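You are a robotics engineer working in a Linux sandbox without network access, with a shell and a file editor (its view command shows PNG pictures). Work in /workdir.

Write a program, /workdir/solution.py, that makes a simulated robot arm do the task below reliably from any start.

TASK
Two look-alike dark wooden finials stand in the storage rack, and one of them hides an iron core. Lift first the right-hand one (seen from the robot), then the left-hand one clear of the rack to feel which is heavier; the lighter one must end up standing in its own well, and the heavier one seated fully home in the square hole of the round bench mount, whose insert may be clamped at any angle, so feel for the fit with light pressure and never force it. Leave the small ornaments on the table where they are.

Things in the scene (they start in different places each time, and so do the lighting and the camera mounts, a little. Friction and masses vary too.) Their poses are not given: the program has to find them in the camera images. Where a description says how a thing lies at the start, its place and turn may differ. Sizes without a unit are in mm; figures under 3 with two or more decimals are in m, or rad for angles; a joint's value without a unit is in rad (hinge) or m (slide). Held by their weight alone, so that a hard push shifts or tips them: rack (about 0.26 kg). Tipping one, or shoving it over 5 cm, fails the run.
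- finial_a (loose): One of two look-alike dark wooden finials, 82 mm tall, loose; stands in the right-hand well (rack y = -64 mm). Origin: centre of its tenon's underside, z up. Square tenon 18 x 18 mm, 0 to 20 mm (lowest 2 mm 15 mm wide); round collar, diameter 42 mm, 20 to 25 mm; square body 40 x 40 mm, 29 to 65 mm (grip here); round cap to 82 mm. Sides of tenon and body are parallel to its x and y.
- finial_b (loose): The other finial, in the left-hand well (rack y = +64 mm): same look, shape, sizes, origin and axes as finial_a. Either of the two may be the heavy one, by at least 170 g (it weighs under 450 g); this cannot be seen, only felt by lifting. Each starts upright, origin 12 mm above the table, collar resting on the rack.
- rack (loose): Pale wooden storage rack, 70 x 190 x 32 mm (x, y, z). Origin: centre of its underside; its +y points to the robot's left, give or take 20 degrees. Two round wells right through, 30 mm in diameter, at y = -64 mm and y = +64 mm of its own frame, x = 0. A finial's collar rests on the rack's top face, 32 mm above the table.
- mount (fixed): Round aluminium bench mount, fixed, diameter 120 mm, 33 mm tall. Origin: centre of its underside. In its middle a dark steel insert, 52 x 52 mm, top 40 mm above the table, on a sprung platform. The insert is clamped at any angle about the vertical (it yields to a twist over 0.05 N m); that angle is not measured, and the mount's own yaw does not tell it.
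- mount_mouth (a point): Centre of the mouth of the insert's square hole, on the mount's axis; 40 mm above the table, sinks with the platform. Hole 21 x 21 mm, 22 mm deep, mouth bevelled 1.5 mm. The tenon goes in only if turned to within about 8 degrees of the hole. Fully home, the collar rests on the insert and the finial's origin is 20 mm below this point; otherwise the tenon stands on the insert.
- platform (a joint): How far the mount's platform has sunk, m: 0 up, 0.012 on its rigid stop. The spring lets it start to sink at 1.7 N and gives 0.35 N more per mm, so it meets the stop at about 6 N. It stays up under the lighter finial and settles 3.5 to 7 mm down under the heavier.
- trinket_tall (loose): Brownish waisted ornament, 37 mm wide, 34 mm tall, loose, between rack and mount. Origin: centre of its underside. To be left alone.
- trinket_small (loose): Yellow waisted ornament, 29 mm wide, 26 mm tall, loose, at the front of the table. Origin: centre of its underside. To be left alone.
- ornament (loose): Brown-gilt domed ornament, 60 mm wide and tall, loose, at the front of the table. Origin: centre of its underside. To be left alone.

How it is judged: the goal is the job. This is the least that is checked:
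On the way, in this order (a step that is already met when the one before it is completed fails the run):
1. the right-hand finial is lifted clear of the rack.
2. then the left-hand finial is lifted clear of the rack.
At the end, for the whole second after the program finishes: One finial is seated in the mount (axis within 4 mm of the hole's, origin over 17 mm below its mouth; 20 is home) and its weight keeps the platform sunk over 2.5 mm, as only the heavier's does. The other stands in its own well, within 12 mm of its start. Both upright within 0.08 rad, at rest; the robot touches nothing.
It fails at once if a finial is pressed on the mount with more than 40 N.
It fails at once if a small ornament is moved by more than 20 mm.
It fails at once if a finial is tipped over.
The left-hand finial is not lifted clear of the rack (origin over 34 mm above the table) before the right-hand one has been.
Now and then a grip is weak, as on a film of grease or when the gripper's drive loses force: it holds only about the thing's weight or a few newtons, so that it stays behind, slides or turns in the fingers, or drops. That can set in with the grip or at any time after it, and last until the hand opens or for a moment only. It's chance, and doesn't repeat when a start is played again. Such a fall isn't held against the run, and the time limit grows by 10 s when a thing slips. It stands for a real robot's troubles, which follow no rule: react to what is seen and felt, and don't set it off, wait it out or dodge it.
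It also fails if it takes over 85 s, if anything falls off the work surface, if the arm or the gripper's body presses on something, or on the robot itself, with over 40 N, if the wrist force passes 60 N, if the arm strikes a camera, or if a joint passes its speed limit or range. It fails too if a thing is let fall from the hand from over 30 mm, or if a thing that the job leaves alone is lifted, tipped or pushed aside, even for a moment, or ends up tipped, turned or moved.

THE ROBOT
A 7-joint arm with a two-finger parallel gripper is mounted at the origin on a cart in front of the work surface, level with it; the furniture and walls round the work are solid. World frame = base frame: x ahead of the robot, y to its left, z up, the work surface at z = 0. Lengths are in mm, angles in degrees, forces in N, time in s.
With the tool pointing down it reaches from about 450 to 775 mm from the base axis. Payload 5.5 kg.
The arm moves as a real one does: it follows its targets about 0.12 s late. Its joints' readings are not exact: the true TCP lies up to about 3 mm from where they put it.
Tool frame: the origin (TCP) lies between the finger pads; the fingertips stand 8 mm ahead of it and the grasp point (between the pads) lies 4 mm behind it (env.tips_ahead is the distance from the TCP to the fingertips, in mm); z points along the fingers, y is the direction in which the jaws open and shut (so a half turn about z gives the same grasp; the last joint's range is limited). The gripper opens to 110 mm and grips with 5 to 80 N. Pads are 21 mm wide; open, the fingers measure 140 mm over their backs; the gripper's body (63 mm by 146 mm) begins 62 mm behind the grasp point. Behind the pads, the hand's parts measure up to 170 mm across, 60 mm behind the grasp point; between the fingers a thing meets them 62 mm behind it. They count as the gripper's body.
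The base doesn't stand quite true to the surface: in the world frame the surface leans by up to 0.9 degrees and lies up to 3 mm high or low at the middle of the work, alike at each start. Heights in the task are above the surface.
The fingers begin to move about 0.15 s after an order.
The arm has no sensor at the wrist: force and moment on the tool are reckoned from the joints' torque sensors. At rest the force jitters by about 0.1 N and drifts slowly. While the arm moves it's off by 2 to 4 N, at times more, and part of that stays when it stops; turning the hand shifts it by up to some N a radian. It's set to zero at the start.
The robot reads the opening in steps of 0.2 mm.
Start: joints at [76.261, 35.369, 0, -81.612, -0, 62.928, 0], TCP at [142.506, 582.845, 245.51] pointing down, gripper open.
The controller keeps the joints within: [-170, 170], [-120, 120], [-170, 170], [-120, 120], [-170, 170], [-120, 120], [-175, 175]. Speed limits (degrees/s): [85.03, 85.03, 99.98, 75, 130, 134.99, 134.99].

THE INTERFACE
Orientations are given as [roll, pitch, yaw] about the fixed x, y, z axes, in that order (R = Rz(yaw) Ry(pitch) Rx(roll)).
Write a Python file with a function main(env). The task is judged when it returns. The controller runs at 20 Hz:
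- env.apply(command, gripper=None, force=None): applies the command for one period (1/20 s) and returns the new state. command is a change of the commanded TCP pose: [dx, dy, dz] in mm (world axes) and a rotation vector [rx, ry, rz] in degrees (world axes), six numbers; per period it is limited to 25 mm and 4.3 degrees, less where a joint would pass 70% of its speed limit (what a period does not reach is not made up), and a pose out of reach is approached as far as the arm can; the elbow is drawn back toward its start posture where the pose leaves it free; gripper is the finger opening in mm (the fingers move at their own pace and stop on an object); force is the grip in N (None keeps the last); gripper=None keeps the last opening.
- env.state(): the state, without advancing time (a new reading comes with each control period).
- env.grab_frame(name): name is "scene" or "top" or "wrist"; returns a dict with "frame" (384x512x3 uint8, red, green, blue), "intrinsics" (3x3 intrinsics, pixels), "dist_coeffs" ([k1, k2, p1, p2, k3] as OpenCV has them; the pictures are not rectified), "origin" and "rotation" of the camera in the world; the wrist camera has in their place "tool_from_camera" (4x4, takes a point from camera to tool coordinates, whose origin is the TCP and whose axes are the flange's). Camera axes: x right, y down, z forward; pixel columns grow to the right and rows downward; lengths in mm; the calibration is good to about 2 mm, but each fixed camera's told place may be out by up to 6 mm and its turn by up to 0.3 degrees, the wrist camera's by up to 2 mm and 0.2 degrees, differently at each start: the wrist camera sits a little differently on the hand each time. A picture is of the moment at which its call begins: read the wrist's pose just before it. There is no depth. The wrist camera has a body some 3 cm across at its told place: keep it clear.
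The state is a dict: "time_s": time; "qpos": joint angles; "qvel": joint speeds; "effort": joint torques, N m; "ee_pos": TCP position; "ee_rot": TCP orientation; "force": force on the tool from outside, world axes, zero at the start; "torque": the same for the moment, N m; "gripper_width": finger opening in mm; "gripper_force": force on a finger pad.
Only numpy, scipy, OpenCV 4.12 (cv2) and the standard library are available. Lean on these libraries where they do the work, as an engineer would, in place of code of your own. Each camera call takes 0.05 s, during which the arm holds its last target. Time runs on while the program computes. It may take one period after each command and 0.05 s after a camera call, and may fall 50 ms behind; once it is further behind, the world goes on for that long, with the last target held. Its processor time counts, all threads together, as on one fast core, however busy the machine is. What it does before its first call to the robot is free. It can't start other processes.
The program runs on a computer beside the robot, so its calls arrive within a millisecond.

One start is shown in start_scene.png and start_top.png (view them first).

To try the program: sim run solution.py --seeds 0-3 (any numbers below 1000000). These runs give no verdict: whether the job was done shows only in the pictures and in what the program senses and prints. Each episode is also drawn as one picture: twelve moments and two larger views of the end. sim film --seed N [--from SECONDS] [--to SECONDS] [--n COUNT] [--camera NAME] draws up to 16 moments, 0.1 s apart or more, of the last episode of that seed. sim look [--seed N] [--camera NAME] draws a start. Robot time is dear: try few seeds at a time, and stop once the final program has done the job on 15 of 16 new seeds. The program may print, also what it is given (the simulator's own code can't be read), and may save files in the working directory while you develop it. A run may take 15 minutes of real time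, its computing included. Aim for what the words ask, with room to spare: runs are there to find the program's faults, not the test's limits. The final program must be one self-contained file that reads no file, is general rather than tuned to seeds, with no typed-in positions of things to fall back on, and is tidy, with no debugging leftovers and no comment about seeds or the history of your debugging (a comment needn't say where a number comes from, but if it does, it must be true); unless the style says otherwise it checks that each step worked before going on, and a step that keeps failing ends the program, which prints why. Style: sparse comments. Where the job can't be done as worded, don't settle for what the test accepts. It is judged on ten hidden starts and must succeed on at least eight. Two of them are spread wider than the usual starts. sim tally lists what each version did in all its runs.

View /workdir/start_scene.png

View /workdir/start_top.png

```bash
cd /workdir; ls -la; sim --help; sim run --help; sim look --help; sim film --help; nproc; python3 -c "import cv2,scipy,numpy;print(cv2.__version__,scipy.__version__,numpy.__version__)"
```

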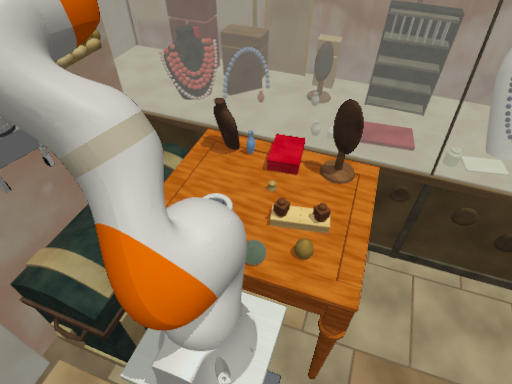

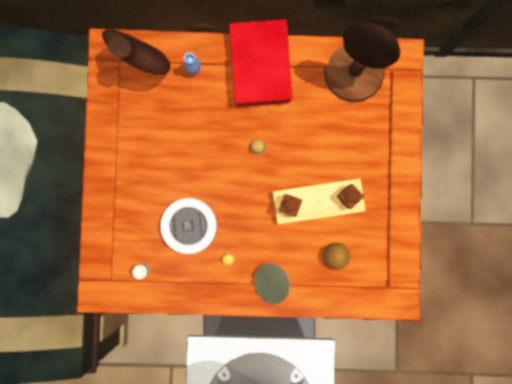

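```text
total 540
drwxr-xr-x  3 agent agent   4096 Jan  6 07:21 .
drwxr-xr-x 23 root  root    4096 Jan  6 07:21 ..
drwxr-xr-x  2 agent agent   4096 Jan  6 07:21 pics
-rw-r--r--  1 agent agent 256501 Jan  1  1970 start_scene.png
-rw-r--r--  1 agent agent 281094 Jan  1  1970 start_top.png
usage: sim [-h] {run,look,film,tally} ...

positional arguments:
  {run,look,film,tally}

options:
  -h, --help            show this help message and exit
usage: sim run [-h] [--seeds SEEDS] [--film] program

positional arguments:
  program

options:
  -h, --help     show this help message and exit
  --seeds SEEDS
  --film
usage: sim look [-h] [--seed SEED] [--camera CAMERA]

options:
  -h, --help       show this help message and exit
  --seed SEED
  --camera CAMERA
usage: sim film [-h] [--seed SEED] [--from START] [--to STOP] [--n N]
                [--camera CAMERA]

options:
  -h, --help       show this help message and exit
  --seed SEED
  --from START
  --to STOP
  --n N
  --camera CAMERA
4
4.12.0 1.16.1 2.3.5
```

```bash
cd /workdir; cat > probe.py <<'E'
import numpy as np, pickle, time, os
def main(env):
    s=env.state(); print(s, env.tips_ahead, [a for a in dir(env) if not a.startswith('_')])
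    d={n:env.grab_frame(n) for n in ('top','scene','wrist')}
    for n in d: print(n,{k:np.round(v,3).tolist() for k,v in d[n].items() if k!='frame'})
    i=len([f for f in os.listdir('data')])
    pickle.dump(d,open(f'data/s{i}.pkl','wb'))
E
mkdir -p data; time sim run probe.py --seeds 0-1; ls pics data; for i in 2 3; do sim look --seed $i --camera top; done
```

```text
seed 0: ran (1.45 s)
  peaks (forces smoothed over 0.04 s; joint_speed as a share of its limit): {'wrist_N': 0.02, 'joint_speed': 0.0}
  printed:
    {'time_s': 0.0, 'qpos': array([ 7.62603857e+01,  3.53685312e+01,  5.67230109e-04, -8.16119725e+01,
           -3.33372390e-07,  6.29272308e+01,  5.49685564e-04]), 'qvel': array([-0.03786106, -0.00918092, -0.05098172,  0.00803259,  0.01091447,
            0.07199457,  0.00799729]), 'effort': array([ 5.71144217e-01, -6.03528349e+01, -2.16458996e-01,  2.46113638e+01,
           -6.09337290e-01,  2.75225254e-02,  2.33774068e-02]), 'ee_pos': array([142.50483729, 582.84992512, 245.51269294]), 'ee_rot': array([ 1.79999671e+02,  9.22655500e-02, -1.03739702e+02]), 'force': array([0., 0., 0.]), 'torque': array([-0.00292537, -0.00189223, -0.00440021]), 'gripper_force': 0.0, 'gripper_width': 110.594} 8.0 ['Unreachable', 'apply', 'grab_frame', 'state', 'tips_ahead']
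    top {'intrinsics': [[620.805, 0.0, 265.818], [0.0, 620.805, 187.863], [0.0, 0.0, 1.0]], 'dist_coeffs': [0.058, 0.0, 0.0, 0.0, 0.0], 'origin': [392.044, 30.307, 1367.314], 'rotation': [-176.116, -0.012, -89.846]}
    scene {'intrinsics': [[331.806, 0.0, 259.824], [0.0, 331.806, 189.929], [0.0, 0.0, 1.0]], 'dist_coeffs': [-0.031, 0.0, 0.0, 0.0, 0.0], 'origin': [-254.586, -230.561, 822.212], 'rotation': [-136.019, 1.261, -73.358]}
    wrist {'intrinsics': [[343.798, 0.0, 249.966], [0.0, 343.798, 189.931], [0.0, 0.0, 1.0]], 'dist_coeffs': [0.014, 0.0, 0.0, 0.0, 0.0], 'tool_from_camera': [[0.001, 0.95, 0.313, -80.609], [-1.0, 0.001, -0.0, 11.991], [-0.0, -0.313, 0.95, -129.639], [0.0, 0.0, 0.0, 1.0]]}
seed 1: ran (1.45 s)
  peaks (forces smoothed over 0.04 s; joint_speed as a share of its limit): {'wrist_N': 0.02, 'joint_speed': 0.0}
  printed:
    {'time_s': 0.0, 'qpos': array([ 7.62607421e+01,  3.53688578e+01,  7.02096509e-05, -8.16123272e+01,
            1.00343018e-04,  6.29281735e+01, -1.54749459e-04]), 'qvel': array([-0.03180299,  0.00620443,  0.02805767,  0.04387188,  0.01611477,
            0.04054842,  0.01986617]), 'effort': array([ 5.74548435e-01, -6.03275043e+01, -2.04281643e-01,  2.46415171e+01,
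           -5.86773094e-01,  3.72512587e-02,  2.29807974e-02]), 'ee_pos': array([142.5035709 , 582.84198388, 245.50705551]), 'ee_rot': array([ 1.79999870e+02,  9.06415096e-02, -1.03739092e+02]), 'force': array([0., 0., 0.]), 'torque': array([ 0.00434218, -0.0099347 ,  0.00293928]), 'gripper_force': 0.0, 'gripper_width': 110.594} 8.0 ['Unreachable', 'apply', 'grab_frame', 'state', 'tips_ahead']
    top {'intrinsics': [[620.805, 0.0, 265.818], [0.0, 620.805, 187.863], [0.0, 0.0, 1.0]], 'dist_coeffs': [0.058, 0.0, 0.0, 0.0, 0.0], 'origin': [391.868, 19.622, 1362.814], 'rotation': [-177.52, -0.252, -91.11]}
    scene {'intrinsics': [[331.806, 0.0, 259.824], [0.0, 331.806, 189.929], [0.0, 0.0, 1.0]], 'dist_coeffs': [-0.031, 0.0, 0.0, 0.0, 0.0], 'origin': [-238.443, -212.18, 825.075], 'rotation': [-135.262, 0.13, -71.961]}
    wrist {'intrinsics': [[343.798, 0.0, 249.966], [0.0, 343.798, 189.931], [0.0, 0.0, 1.0]], 'dist_coeffs': [0.014, 0.0, 0.0, 0.0, 0.0], 'tool_from_camera': [[0.001, 0.95, 0.313, -80.609], [-1.0, 0.001, -0.0, 11.99], [-0.0, -0.313, 0.95, -129.641], [0.0, 0.0, 0.0, 1.0]]}
2 run
data:
s0.pkl
s1.pkl

pics:
picture: /workdir/pics/look_1.png
picture: /workdir/pics/look_2.png

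real	0m13.262s
user	0m0.023s
sys	0m0.015s
```

```bash
cd /workdir; for i in 4 5 6 7 8 9 10 11 12 13; do sim look --seed $i --camera top; done; python3 -c "
import cv2,numpy as np
ims=[cv2.imread(f'pics/look_{i}.png') for i in range(1,13)]
print(ims[0].shape)
cv2.imwrite('m.png',np.vstack([np.hstack(ims[i:i+4]) for i in (0,4,8)]))"
```

View /workdir/m.png

```text
picture: /workdir/pics/look_3.png
picture: /workdir/pics/look_4.png
picture: /workdir/pics/look_5.png
picture: /workdir/pics/look_6.png
picture: /workdir/pics/look_7.png
picture: /workdir/pics/look_8.png
picture: /workdir/pics/look_9.png
picture: /workdir/pics/look_10.png
picture: /workdir/pics/look_11.png
picture: /workdir/pics/look_12.png
(384, 512, 3)
```

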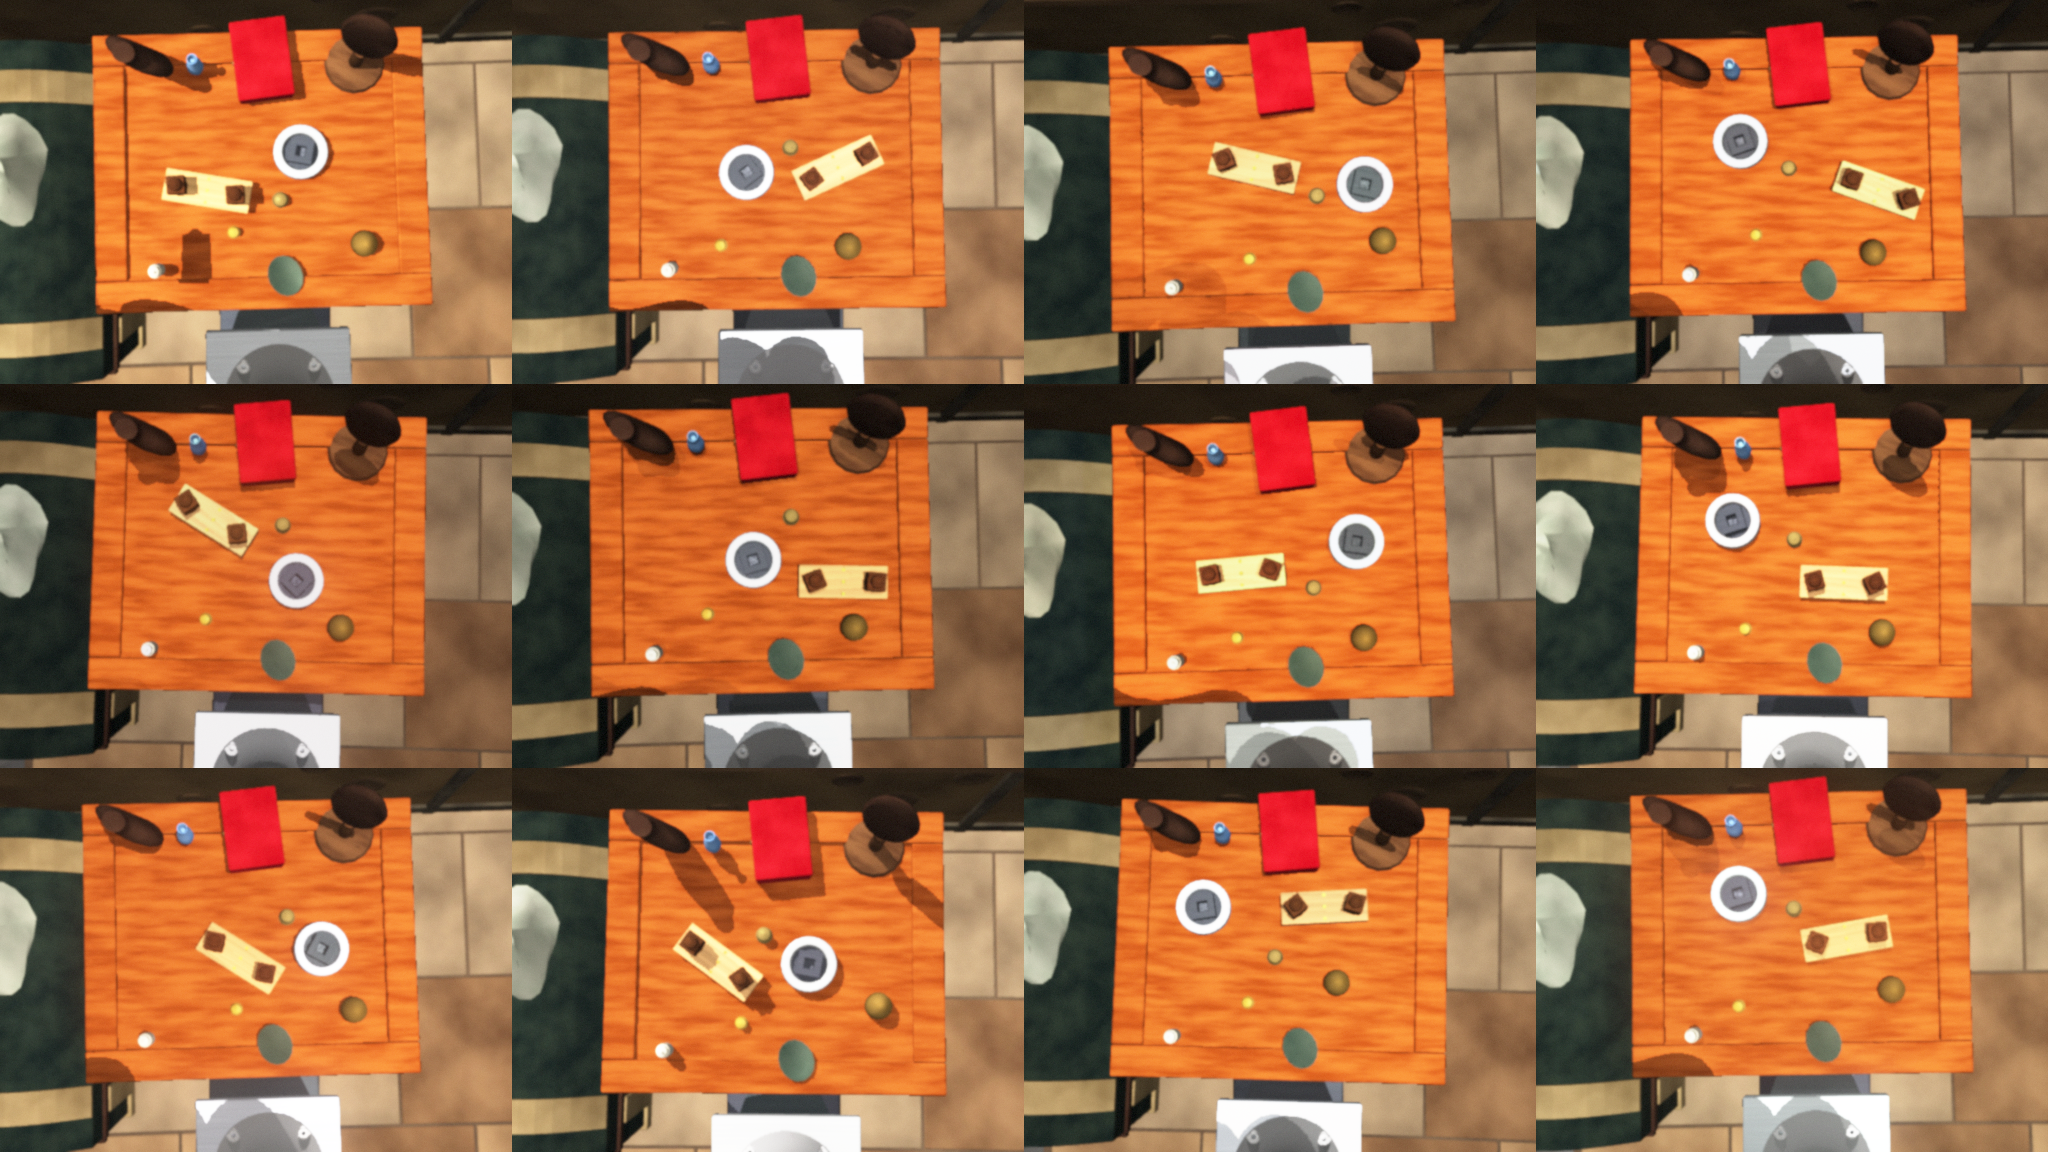

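```bash
cd /workdir; cat > g.py <<'E'
import pickle,cv2,numpy as np
from scipy.spatial.transform import Rotation as R
d=pickle.load(open('data/s0.pkl','rb'))
def ray(c,uv):
    p=cv2.undistortPoints(np.array([[uv]],float),np.array(c['intrinsics']),np.array(c['dist_coeffs'])).ravel()
    return np.array(c['origin']),R.from_euler('xyz',c['rotation'],degrees=True).apply([*p,1])
def tri(a,b):
    o1,d1=ray(d['top'],a);o2,d2=ray(d['scene'],b)
    t=np.linalg.lstsq(np.c_[d1,-d2],o2-o1,rcond=None)[0]
    return (o1+t[0]*d1).round(),(o2+t[1]*d2).round()
if __name__=='__main__':
  cv2.imwrite('m.png',np.vstack([np.hstack([cv2.resize(d[n]['frame'][...,::-1],None,fx=2,fy=2,interpolation=cv2.INTER_CUBIC) for n in ns]) for ns in (('top','scene'),('wrist','wrist'))]))
E
python3 g.py
```

View /workdir/m.png

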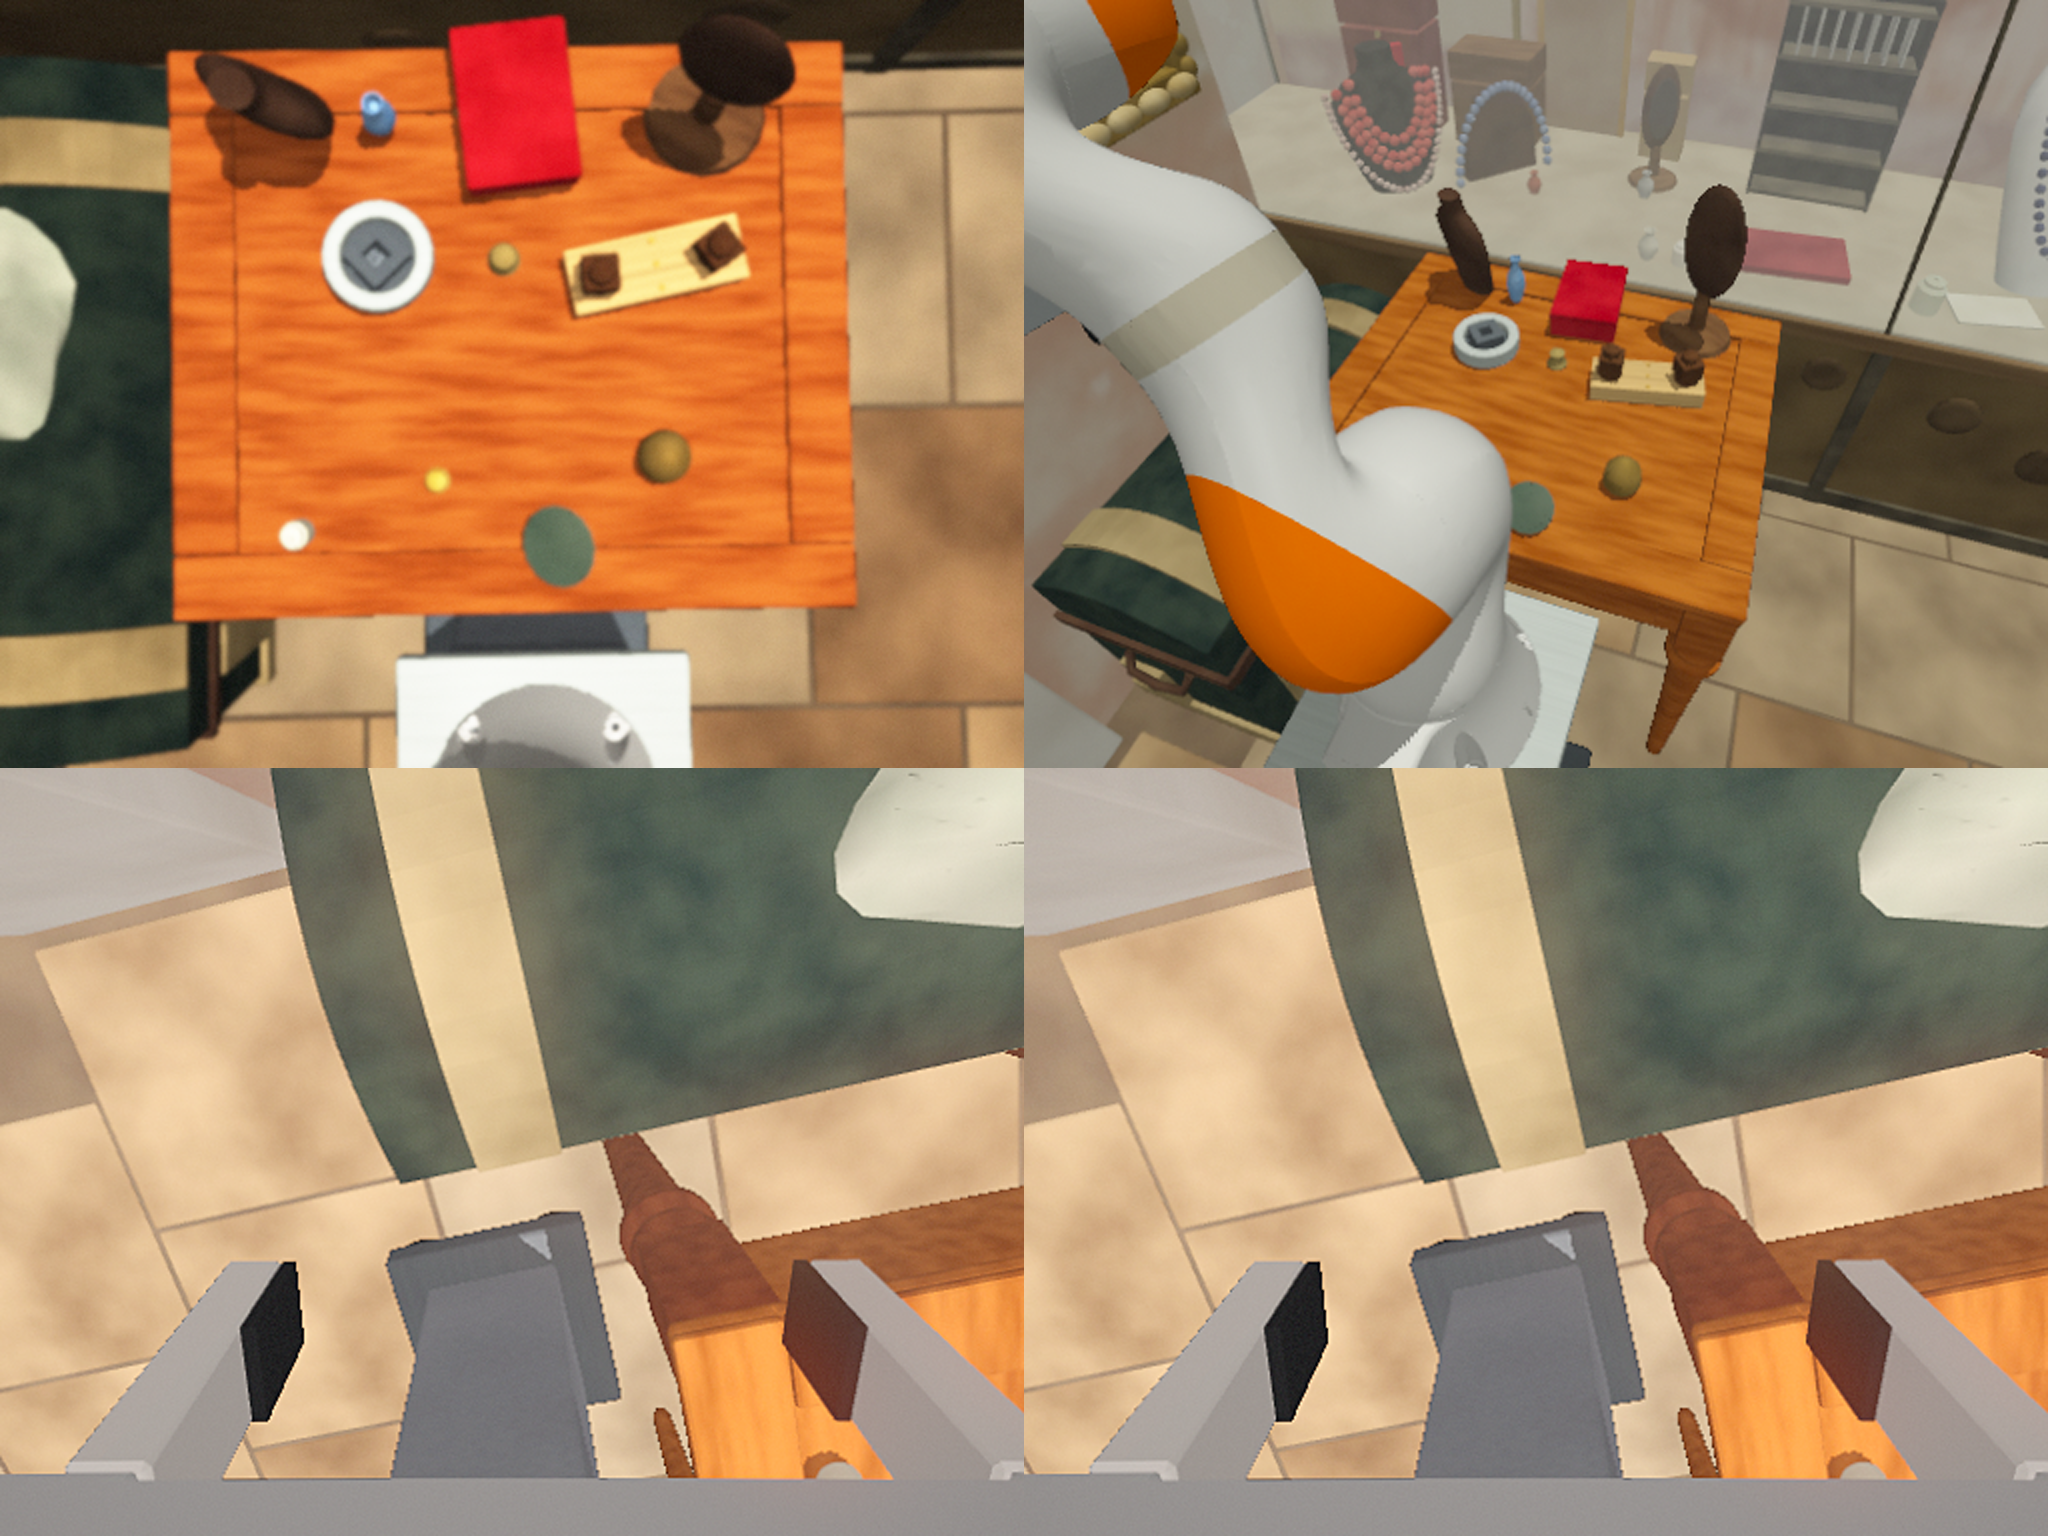

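```bash
cd /workdir; python3 -c "
from g import *
for n,a,b in [('bust top',(230,84),(1448,194)),('mirror top',(745,45),(1718,188)),('mirror base',(705,118),(1698,333)),('vase',(373,102),(1515,258)),('box',(580,178),(1616,320)),('box2',(468,190),(1552,314)),('mount',(377,256),(1486,331)),('finR',(720,243),(1689,356)),('finL',(601,271),(1611,349)),('corner',(856,604),(1746,616)),('corner',(842,41),(1780,322)),('orn',(664,456),(1622,474))]:
    print(n,*tri((a[0]/2,a[1]/2),((b[0]-1024)/2,b[1]/2)))
def pl(uv,z):
    o,r=ray(d['top'],uv);return (o+r*(z-o[2])/r[2]).round()
for uv in [(370,53),(340,30),(397,35),(165,62)]:
  print([pl(uv,z) for z in (0,100,200,300)])
"
```

```text
bust top [715. 286. 224.] [718. 280. 223.]
mirror top [ 716. -173.  313.] [ 717. -180.  314.]
mirror base [ 730. -183.    9.] [ 732. -196.   12.]
vase [729. 170. 102.] [732. 162. 102.]
box [655. -42.  64.] [658. -53.  65.]
box2 [647.  76.  55.] [651.  63.  55.]
mount [580. 175.  43.] [583. 166.  43.]
finR [ 581. -184.   85.] [ 582. -192.   86.]
finL [554. -61.  89.] [555. -68.  90.]
corner [ 198. -331.   15.] [ 199. -339.   16.]
corner [ 811. -334.   11.] [ 811. -339.   12.]
orn [ 361. -128.   24.] [ 363. -137.   25.]
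[array([ 745., -223.,    0.]), array([ 719., -206.,  100.]), array([ 693., -188.,  200.]), array([ 667., -170.,  300.])]
[array([ 797., -158.,    0.]), array([ 767., -145.,  100.]), array([ 738., -132.,  200.]), array([ 708., -119.,  300.])]
[array([ 783., -284.,    0.]), array([ 754., -262.,  100.]), array([ 726., -239.,  200.]), array([ 697., -217.,  300.])]
[array([733., 230.,   0.]), array([708., 214., 100.]), array([683., 199., 200.]), array([658., 183., 300.])]
```

```bash
cd /workdir; cat > base.py <<'E'
import cv2
import numpy as np
from scipy.spatial.transform import Rotation as Rot

def rot2(a):
    c, s = np.cos(np.radians(a)), np.sin(np.radians(a))
    return np.array([[c, -s], [s, c]])

class View:
    def __init__(self, shot, state=None):
        self.image = shot["frame"]
        self.K = np.array(shot["intrinsics"], float)
        self.dist = np.array(shot["dist_coeffs"], float)
        if "tool_from_camera" in shot:
            T = np.array(shot["tool_from_camera"])
            tool = Rot.from_euler("xyz", state["ee_rot"], degrees=True).as_matrix()
            self.R = tool @ T[:3, :3]
            self.origin = state["ee_pos"] + tool @ T[:3, 3]
        else:
            self.R = Rot.from_euler("xyz", shot["rotation"], degrees=True).as_matrix()
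            self.origin = np.array(shot["origin"], float)
    def project(self, pts):
        p = (np.asarray(pts, float) - self.origin) @ self.R
        n = p[..., :2] / p[..., 2:]
        r2 = (n * n).sum(-1, keepdims=True)
        n = n * (1 + self.dist[0] * r2 + self.dist[1] * r2 * r2)
        return n * np.diag(self.K)[:2] + self.K[:2, 2]
    def plan(self, xs, ys, z):
        x, y = np.meshgrid(xs, ys)
        uv = self.project(np.dstack([x, y, np.full(x.shape, z)])).astype(np.float32)
        return cv2.remap(self.image, uv, None, cv2.INTER_LINEAR).astype(np.float32)

def survey(top):
    step=3.0
    xs, ys = np.arange(280, 800, step), np.arange(-400, 400, step)
    r, g, b = cv2.split(top.plan(xs, ys, 32) + 1)
    pale = ((g > .72 * r) & (b < .85 * g) & (b > .3*g) & (r > 70)).astype(np.float32)
    grey = ((b > .75 * r) & (r > .75*b)).astype(np.float32)
    u, v = np.meshgrid(*[np.arange(-38, 39) * step] * 2)
    def best(img, k):
        _, s, _, (i, j) = cv2.minMaxLoc(cv2.filter2D(img, -1, k.astype(np.float32)))
        return s, np.array([xs[i], ys[j]])
    def contrast(a, b): return a / a.sum() - b / b.sum()
    rad = np.hypot(u, v)
    ms, mount = best(grey*np.minimum(r/160,1), contrast((rad < 59)&(rad>44), (rad > 63) & (rad < 75)))
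    out=[]
    for a in range(-60, 61, 3):
        x, y = np.abs(np.dstack([u, v]) @ rot2(a)).transpose(2, 0, 1)
        wells = np.hypot(x, y - 64) < 28
        k = contrast((x < 35) & (y < 95) & ~wells, (x < 47) & (y < 107) & ((x > 37) | (y > 97)) | (np.hypot(x,y-64)<15))
        out.append((*best(pale, k), a))
    s, c, a = max(out, key=lambda t: t[0])
    return ms, mount, s, c, a
E
cat > t.py <<'E'
from base import *
import pickle,time
d=pickle.load(open('data/s0.pkl','rb'))['top']
ims=[]
for i in range(1,13):
    d['frame']=cv2.imread(f'pics/look_{i}.png')[...,::-1].copy()
    v=View(d);t=time.time();ms,m,s,c,a=survey(v);print(round(ms,2),m,round(s,2),c,a,[(c+rot2(a)@[0,k]).round() for k in(-64,64)],round(time.time()-t,2))
    im=d['frame'][...,::-1].copy()
    for p in (m,c+rot2(a)@[0,64],c+rot2(a)@[0,-64]): cv2.circle(im,v.project([*p,32 if p is m else 80]).round().astype(int),2,(0,255,0),-1)
    ims.append(im[60:300,100:420])
cv2.imwrite('m.png',np.vstack([np.hstack(ims[i:i+4]) for i in (0,4,8)]))
E
python3 t.py
```

View /workdir/m.png

```text
0.98 [526. -64.] 0.94 [448. 143.] -9 [array([438.,  80.]), array([458., 206.])] 0.55
0.97 [484.  80.] 0.98 [ 493. -118.] 24 [array([ 519., -176.]), array([467., -60.])] 0.56
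0.99 [ 454. -148.] 0.97 [496.  89.] -15 [array([479.,  27.]), array([513., 151.])] 0.56
0.95 [553. 143.] 0.98 [ 442. -151.] -21 [array([ 419., -211.]), array([465., -91.])] 0.6
0.96 [430. -52.] 0.96 [565. 125.] -33 [array([530.,  71.]), array([600., 179.])] 0.56
1.0 [478.  65.] 0.95 [ 427. -127.] 0 [array([ 427., -191.]), array([427., -63.])] 0.58
0.97 [ 514. -130.] 0.95 [448. 119.] 3 [array([451.,  55.]), array([445., 183.])] 0.55
0.95 [562. 161.] 0.96 [424. -76.] -3 [array([ 421., -140.]), array([427., -12.])] 0.55
0.98 [ 463. -106.] 0.94 [448.  71.] -33 [array([413.,  17.]), array([483., 125.])] 0.55
0.99 [430. -52.] 0.96 [439. 143.] -39 [array([399.,  93.]), array([479., 193.])] 0.55
0.99 [559. 197.] 0.94 [556. -64.] 0 [array([ 556., -128.]), array([556.,   0.])] 0.55
1.0 [586. 146.] 0.99 [487. -82.] 9 [array([ 497., -145.]), array([477., -19.])] 0.55
```

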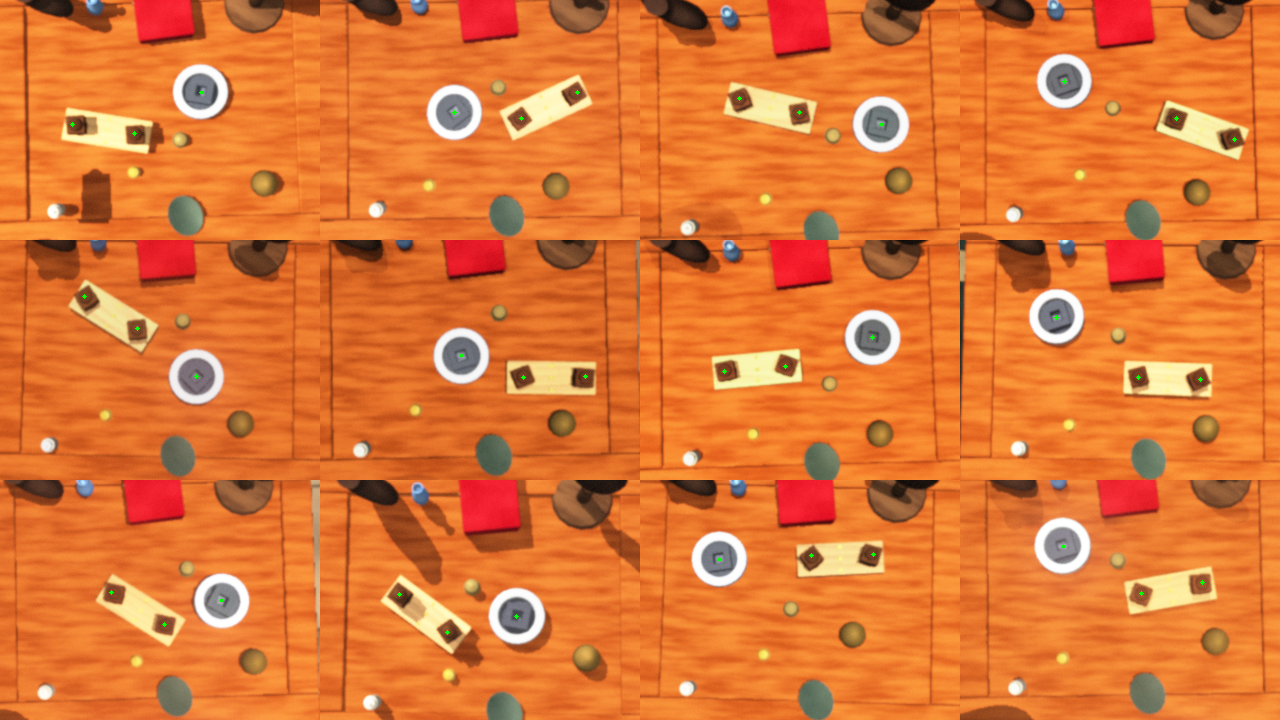

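```bash
cd /workdir; cat > arm.py <<'E'

def wrap(a, period=360.0):
    return (a + period / 2) % period - period / 2

def bearing(p):
    return np.degrees(np.arctan2(p[1], p[0]))

def down(yaw):
    return Rot.from_euler("xyz", [180, 0, yaw], degrees=True)

LOG=[]
class Arm:
    def __init__(self, env):
        self.env = env
        self.s = env.state()
        self.pos = self.s["ee_pos"].copy()
        self.rot = Rot.from_euler("xyz", self.s["ee_rot"], degrees=True)
        self.yaw = bearing(self.pos) - 180 - self.s["qpos"][6]
    def step(self, pos=None, yaw=None, **grip):
        pos = self.pos if pos is None else np.array(pos, float)
        yaw = self.yaw if yaw is None else yaw
        rot = down(yaw)
        self.s = self.env.apply([*(pos - self.pos), *(rot * self.rot.inv()).as_rotvec(degrees=True)], **grip)
        self.pos, self.rot, self.yaw = pos, rot, yaw
        LOG.append(dict(self.s,cmd=pos,yaw=yaw))
    def wait(self, t, **grip):
        for _ in range(round(t * 20)): self.step(**grip)
    def move(self, pos, yaw=None, speed=250):
        yaw = self.yaw if yaw is None else yaw
        cyl = lambda p, y: np.array([np.hypot(*p[:2]), bearing(p), p[2], y])
        a, b = cyl(self.pos, self.yaw), cyl(pos, yaw)
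        d = b - a
        length = np.linalg.norm([d[0], np.radians(d[1]) * a[0], d[2]])
        T = max(length / speed, abs(d[3]) / 55, abs(d[3] - d[1]) / 55, np.sqrt(length / 250), 0.2)
        n = int(np.ceil(T * 20))
        for i in range(1, n + 1):
            r, th, z, y = a + d * (1 - np.cos(np.pi * i / n)) / 2
            self.step([r * np.cos(np.radians(th)), r * np.sin(np.radians(th)), z], y)
    def look(self):
        s=self.env.state(); f=self.env.grab_frame('wrist'); return f,s
E
cat base.py arm.py > p1.py; cat >> p1.py <<'E'
import pickle,os
def main(env):
    top=env.grab_frame('top'); arm=Arm(env)
    ms,m,s,c,a=survey(View(top)); print(m,c,a,env.state()['time_s'])
    shots=[]
    for name,p in (('L',c+rot2(a)@[0,64]),('R',c+rot2(a)@[0,-64]),('M',m)):
        yaw=bearing(p)-180+(90 if p[1]<0 else -90)*(1 if p[0]>520 else 0.3)
        if name=='L': arm.move([*p,245],yaw)
        for z in (170,120):
            arm.move([*p,z],yaw); arm.wait(.5); shots.append((name,*arm.look()))
            print(name,z,(arm.s['ee_pos']-arm.pos).round(2),arm.s['force'].round(2),arm.s['qpos'].round())
    arm.move([*p,85]); arm.wait(.5); shots.append(('M',*arm.look()))
    for z in (120,85,120,123,120,85,120):
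        arm.move([*p,z],speed=60); arm.wait(1)
    pickle.dump((top,shots,LOG),open(f'data/p{len(os.listdir("data"))}.pkl','wb'))
E
sim run p1.py --seeds 2-3; ls data
cat > t.py <<'E'
import pickle,cv2,numpy as np
rows=[]
for f in ('p2','p3'):
    top,shots,L=pickle.load(open(f'data/{f}.pkl','rb'))
    rows.append(np.hstack([shots[i][1]['frame'] for i in (0,1,3)]));rows.append(np.hstack([shots[i][1]['frame'] for i in (4,5,6)]))
cv2.imwrite('m.png',np.vstack(rows)[...,::-1])
E
python3 t.py; python3 -c "import matplotlib"
```

View /workdir/m.png

```text
seed 2: ran (23.6 s, 0.5 s of it while the program computed)
  peaks (forces smoothed over 0.04 s; joint_speed as a share of its limit): {'wrist_N': 2.13, 'joint_speed': 0.56}
  printed:
    [544. -61.] [466. 149.] -12 0.55
    L 170 [-0.   -0.01  0.  ] [-1.27 -2.44  1.38] [ 32.  33. -11. -99.   8.  48.  21.]
    L 120 [-0. -0. -0.] [-0.64 -0.33  1.77] [  29.   38.   -7. -100.    7.   42.   22.]
    R 170 [ 0.01 -0.    0.01] [-2.32 -0.65  0.65] [  19.   27.  -10. -110.    6.   44.   22.]
    R 120 [-0.01 -0.01 -0.  ] [-1.78 -1.47  0.89] [  17.   32.   -8. -111.    7.   37.   21.]
    M 170 [-0. -0. -0.] [-1.   -0.57  0.66] [-14.  36.  11. -95.  -8.  50. -84.]
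    M 120 [-0.01  0.   -0.  ] [ 0.14 -0.87  0.05] [-12.  40.   7. -96.  -7.  44. -85.]
seed 3: ran (25.07 s, 0.33 s of it while the program computed)
  peaks (forces smoothed over 0.04 s; joint_speed as a share of its limit): {'wrist_N': 2.13, 'joint_speed': 0.57}
  printed:
    [499.  86.] [ 508. -115.] 24 0.375
    L 170 [-0.    0.01 -0.  ] [-0.47 -1.03 -0.58] [   1.   29.  -10. -106.    7.   45.  -33.]
    L 120 [-0.  0.  0.] [ 1.79 -1.87 -1.12] [  -1.   34.   -7. -107.    6.   39.  -32.]
    R 170 [ 0.   -0.01 -0.01] [-0.62 -0.61 -2.08] [-21.  37.   5. -92.  -4.  51. -87.]
    R 120 [-0.  0. -0.] [-0.02 -1.08 -1.45] [-20.  41.   3. -93.  -3.  45. -88.]
    M 170 [-0.   -0.   -0.01] [ 0.03 -2.95 -1.59] [  19.   31.  -12. -102.    8.   47.   20.]
    M 120 [-0. -0.  0.] [-0.15 -2.54 -1.28] [  16.   36.   -8. -104.    7.   41.   21.]
seed 2 drawn, picture: /workdir/pics/film_4_2.png
seed 3 drawn, picture: /workdir/pics/film_4_3.png
2 run
p2.pkl
p3.pkl
s0.pkl
s1.pkl
Traceback (most recent call last):
  File "<string>", line 1, in <module>
    import matplotlib
ModuleNotFoundError: No module named 'matplotlib'
```

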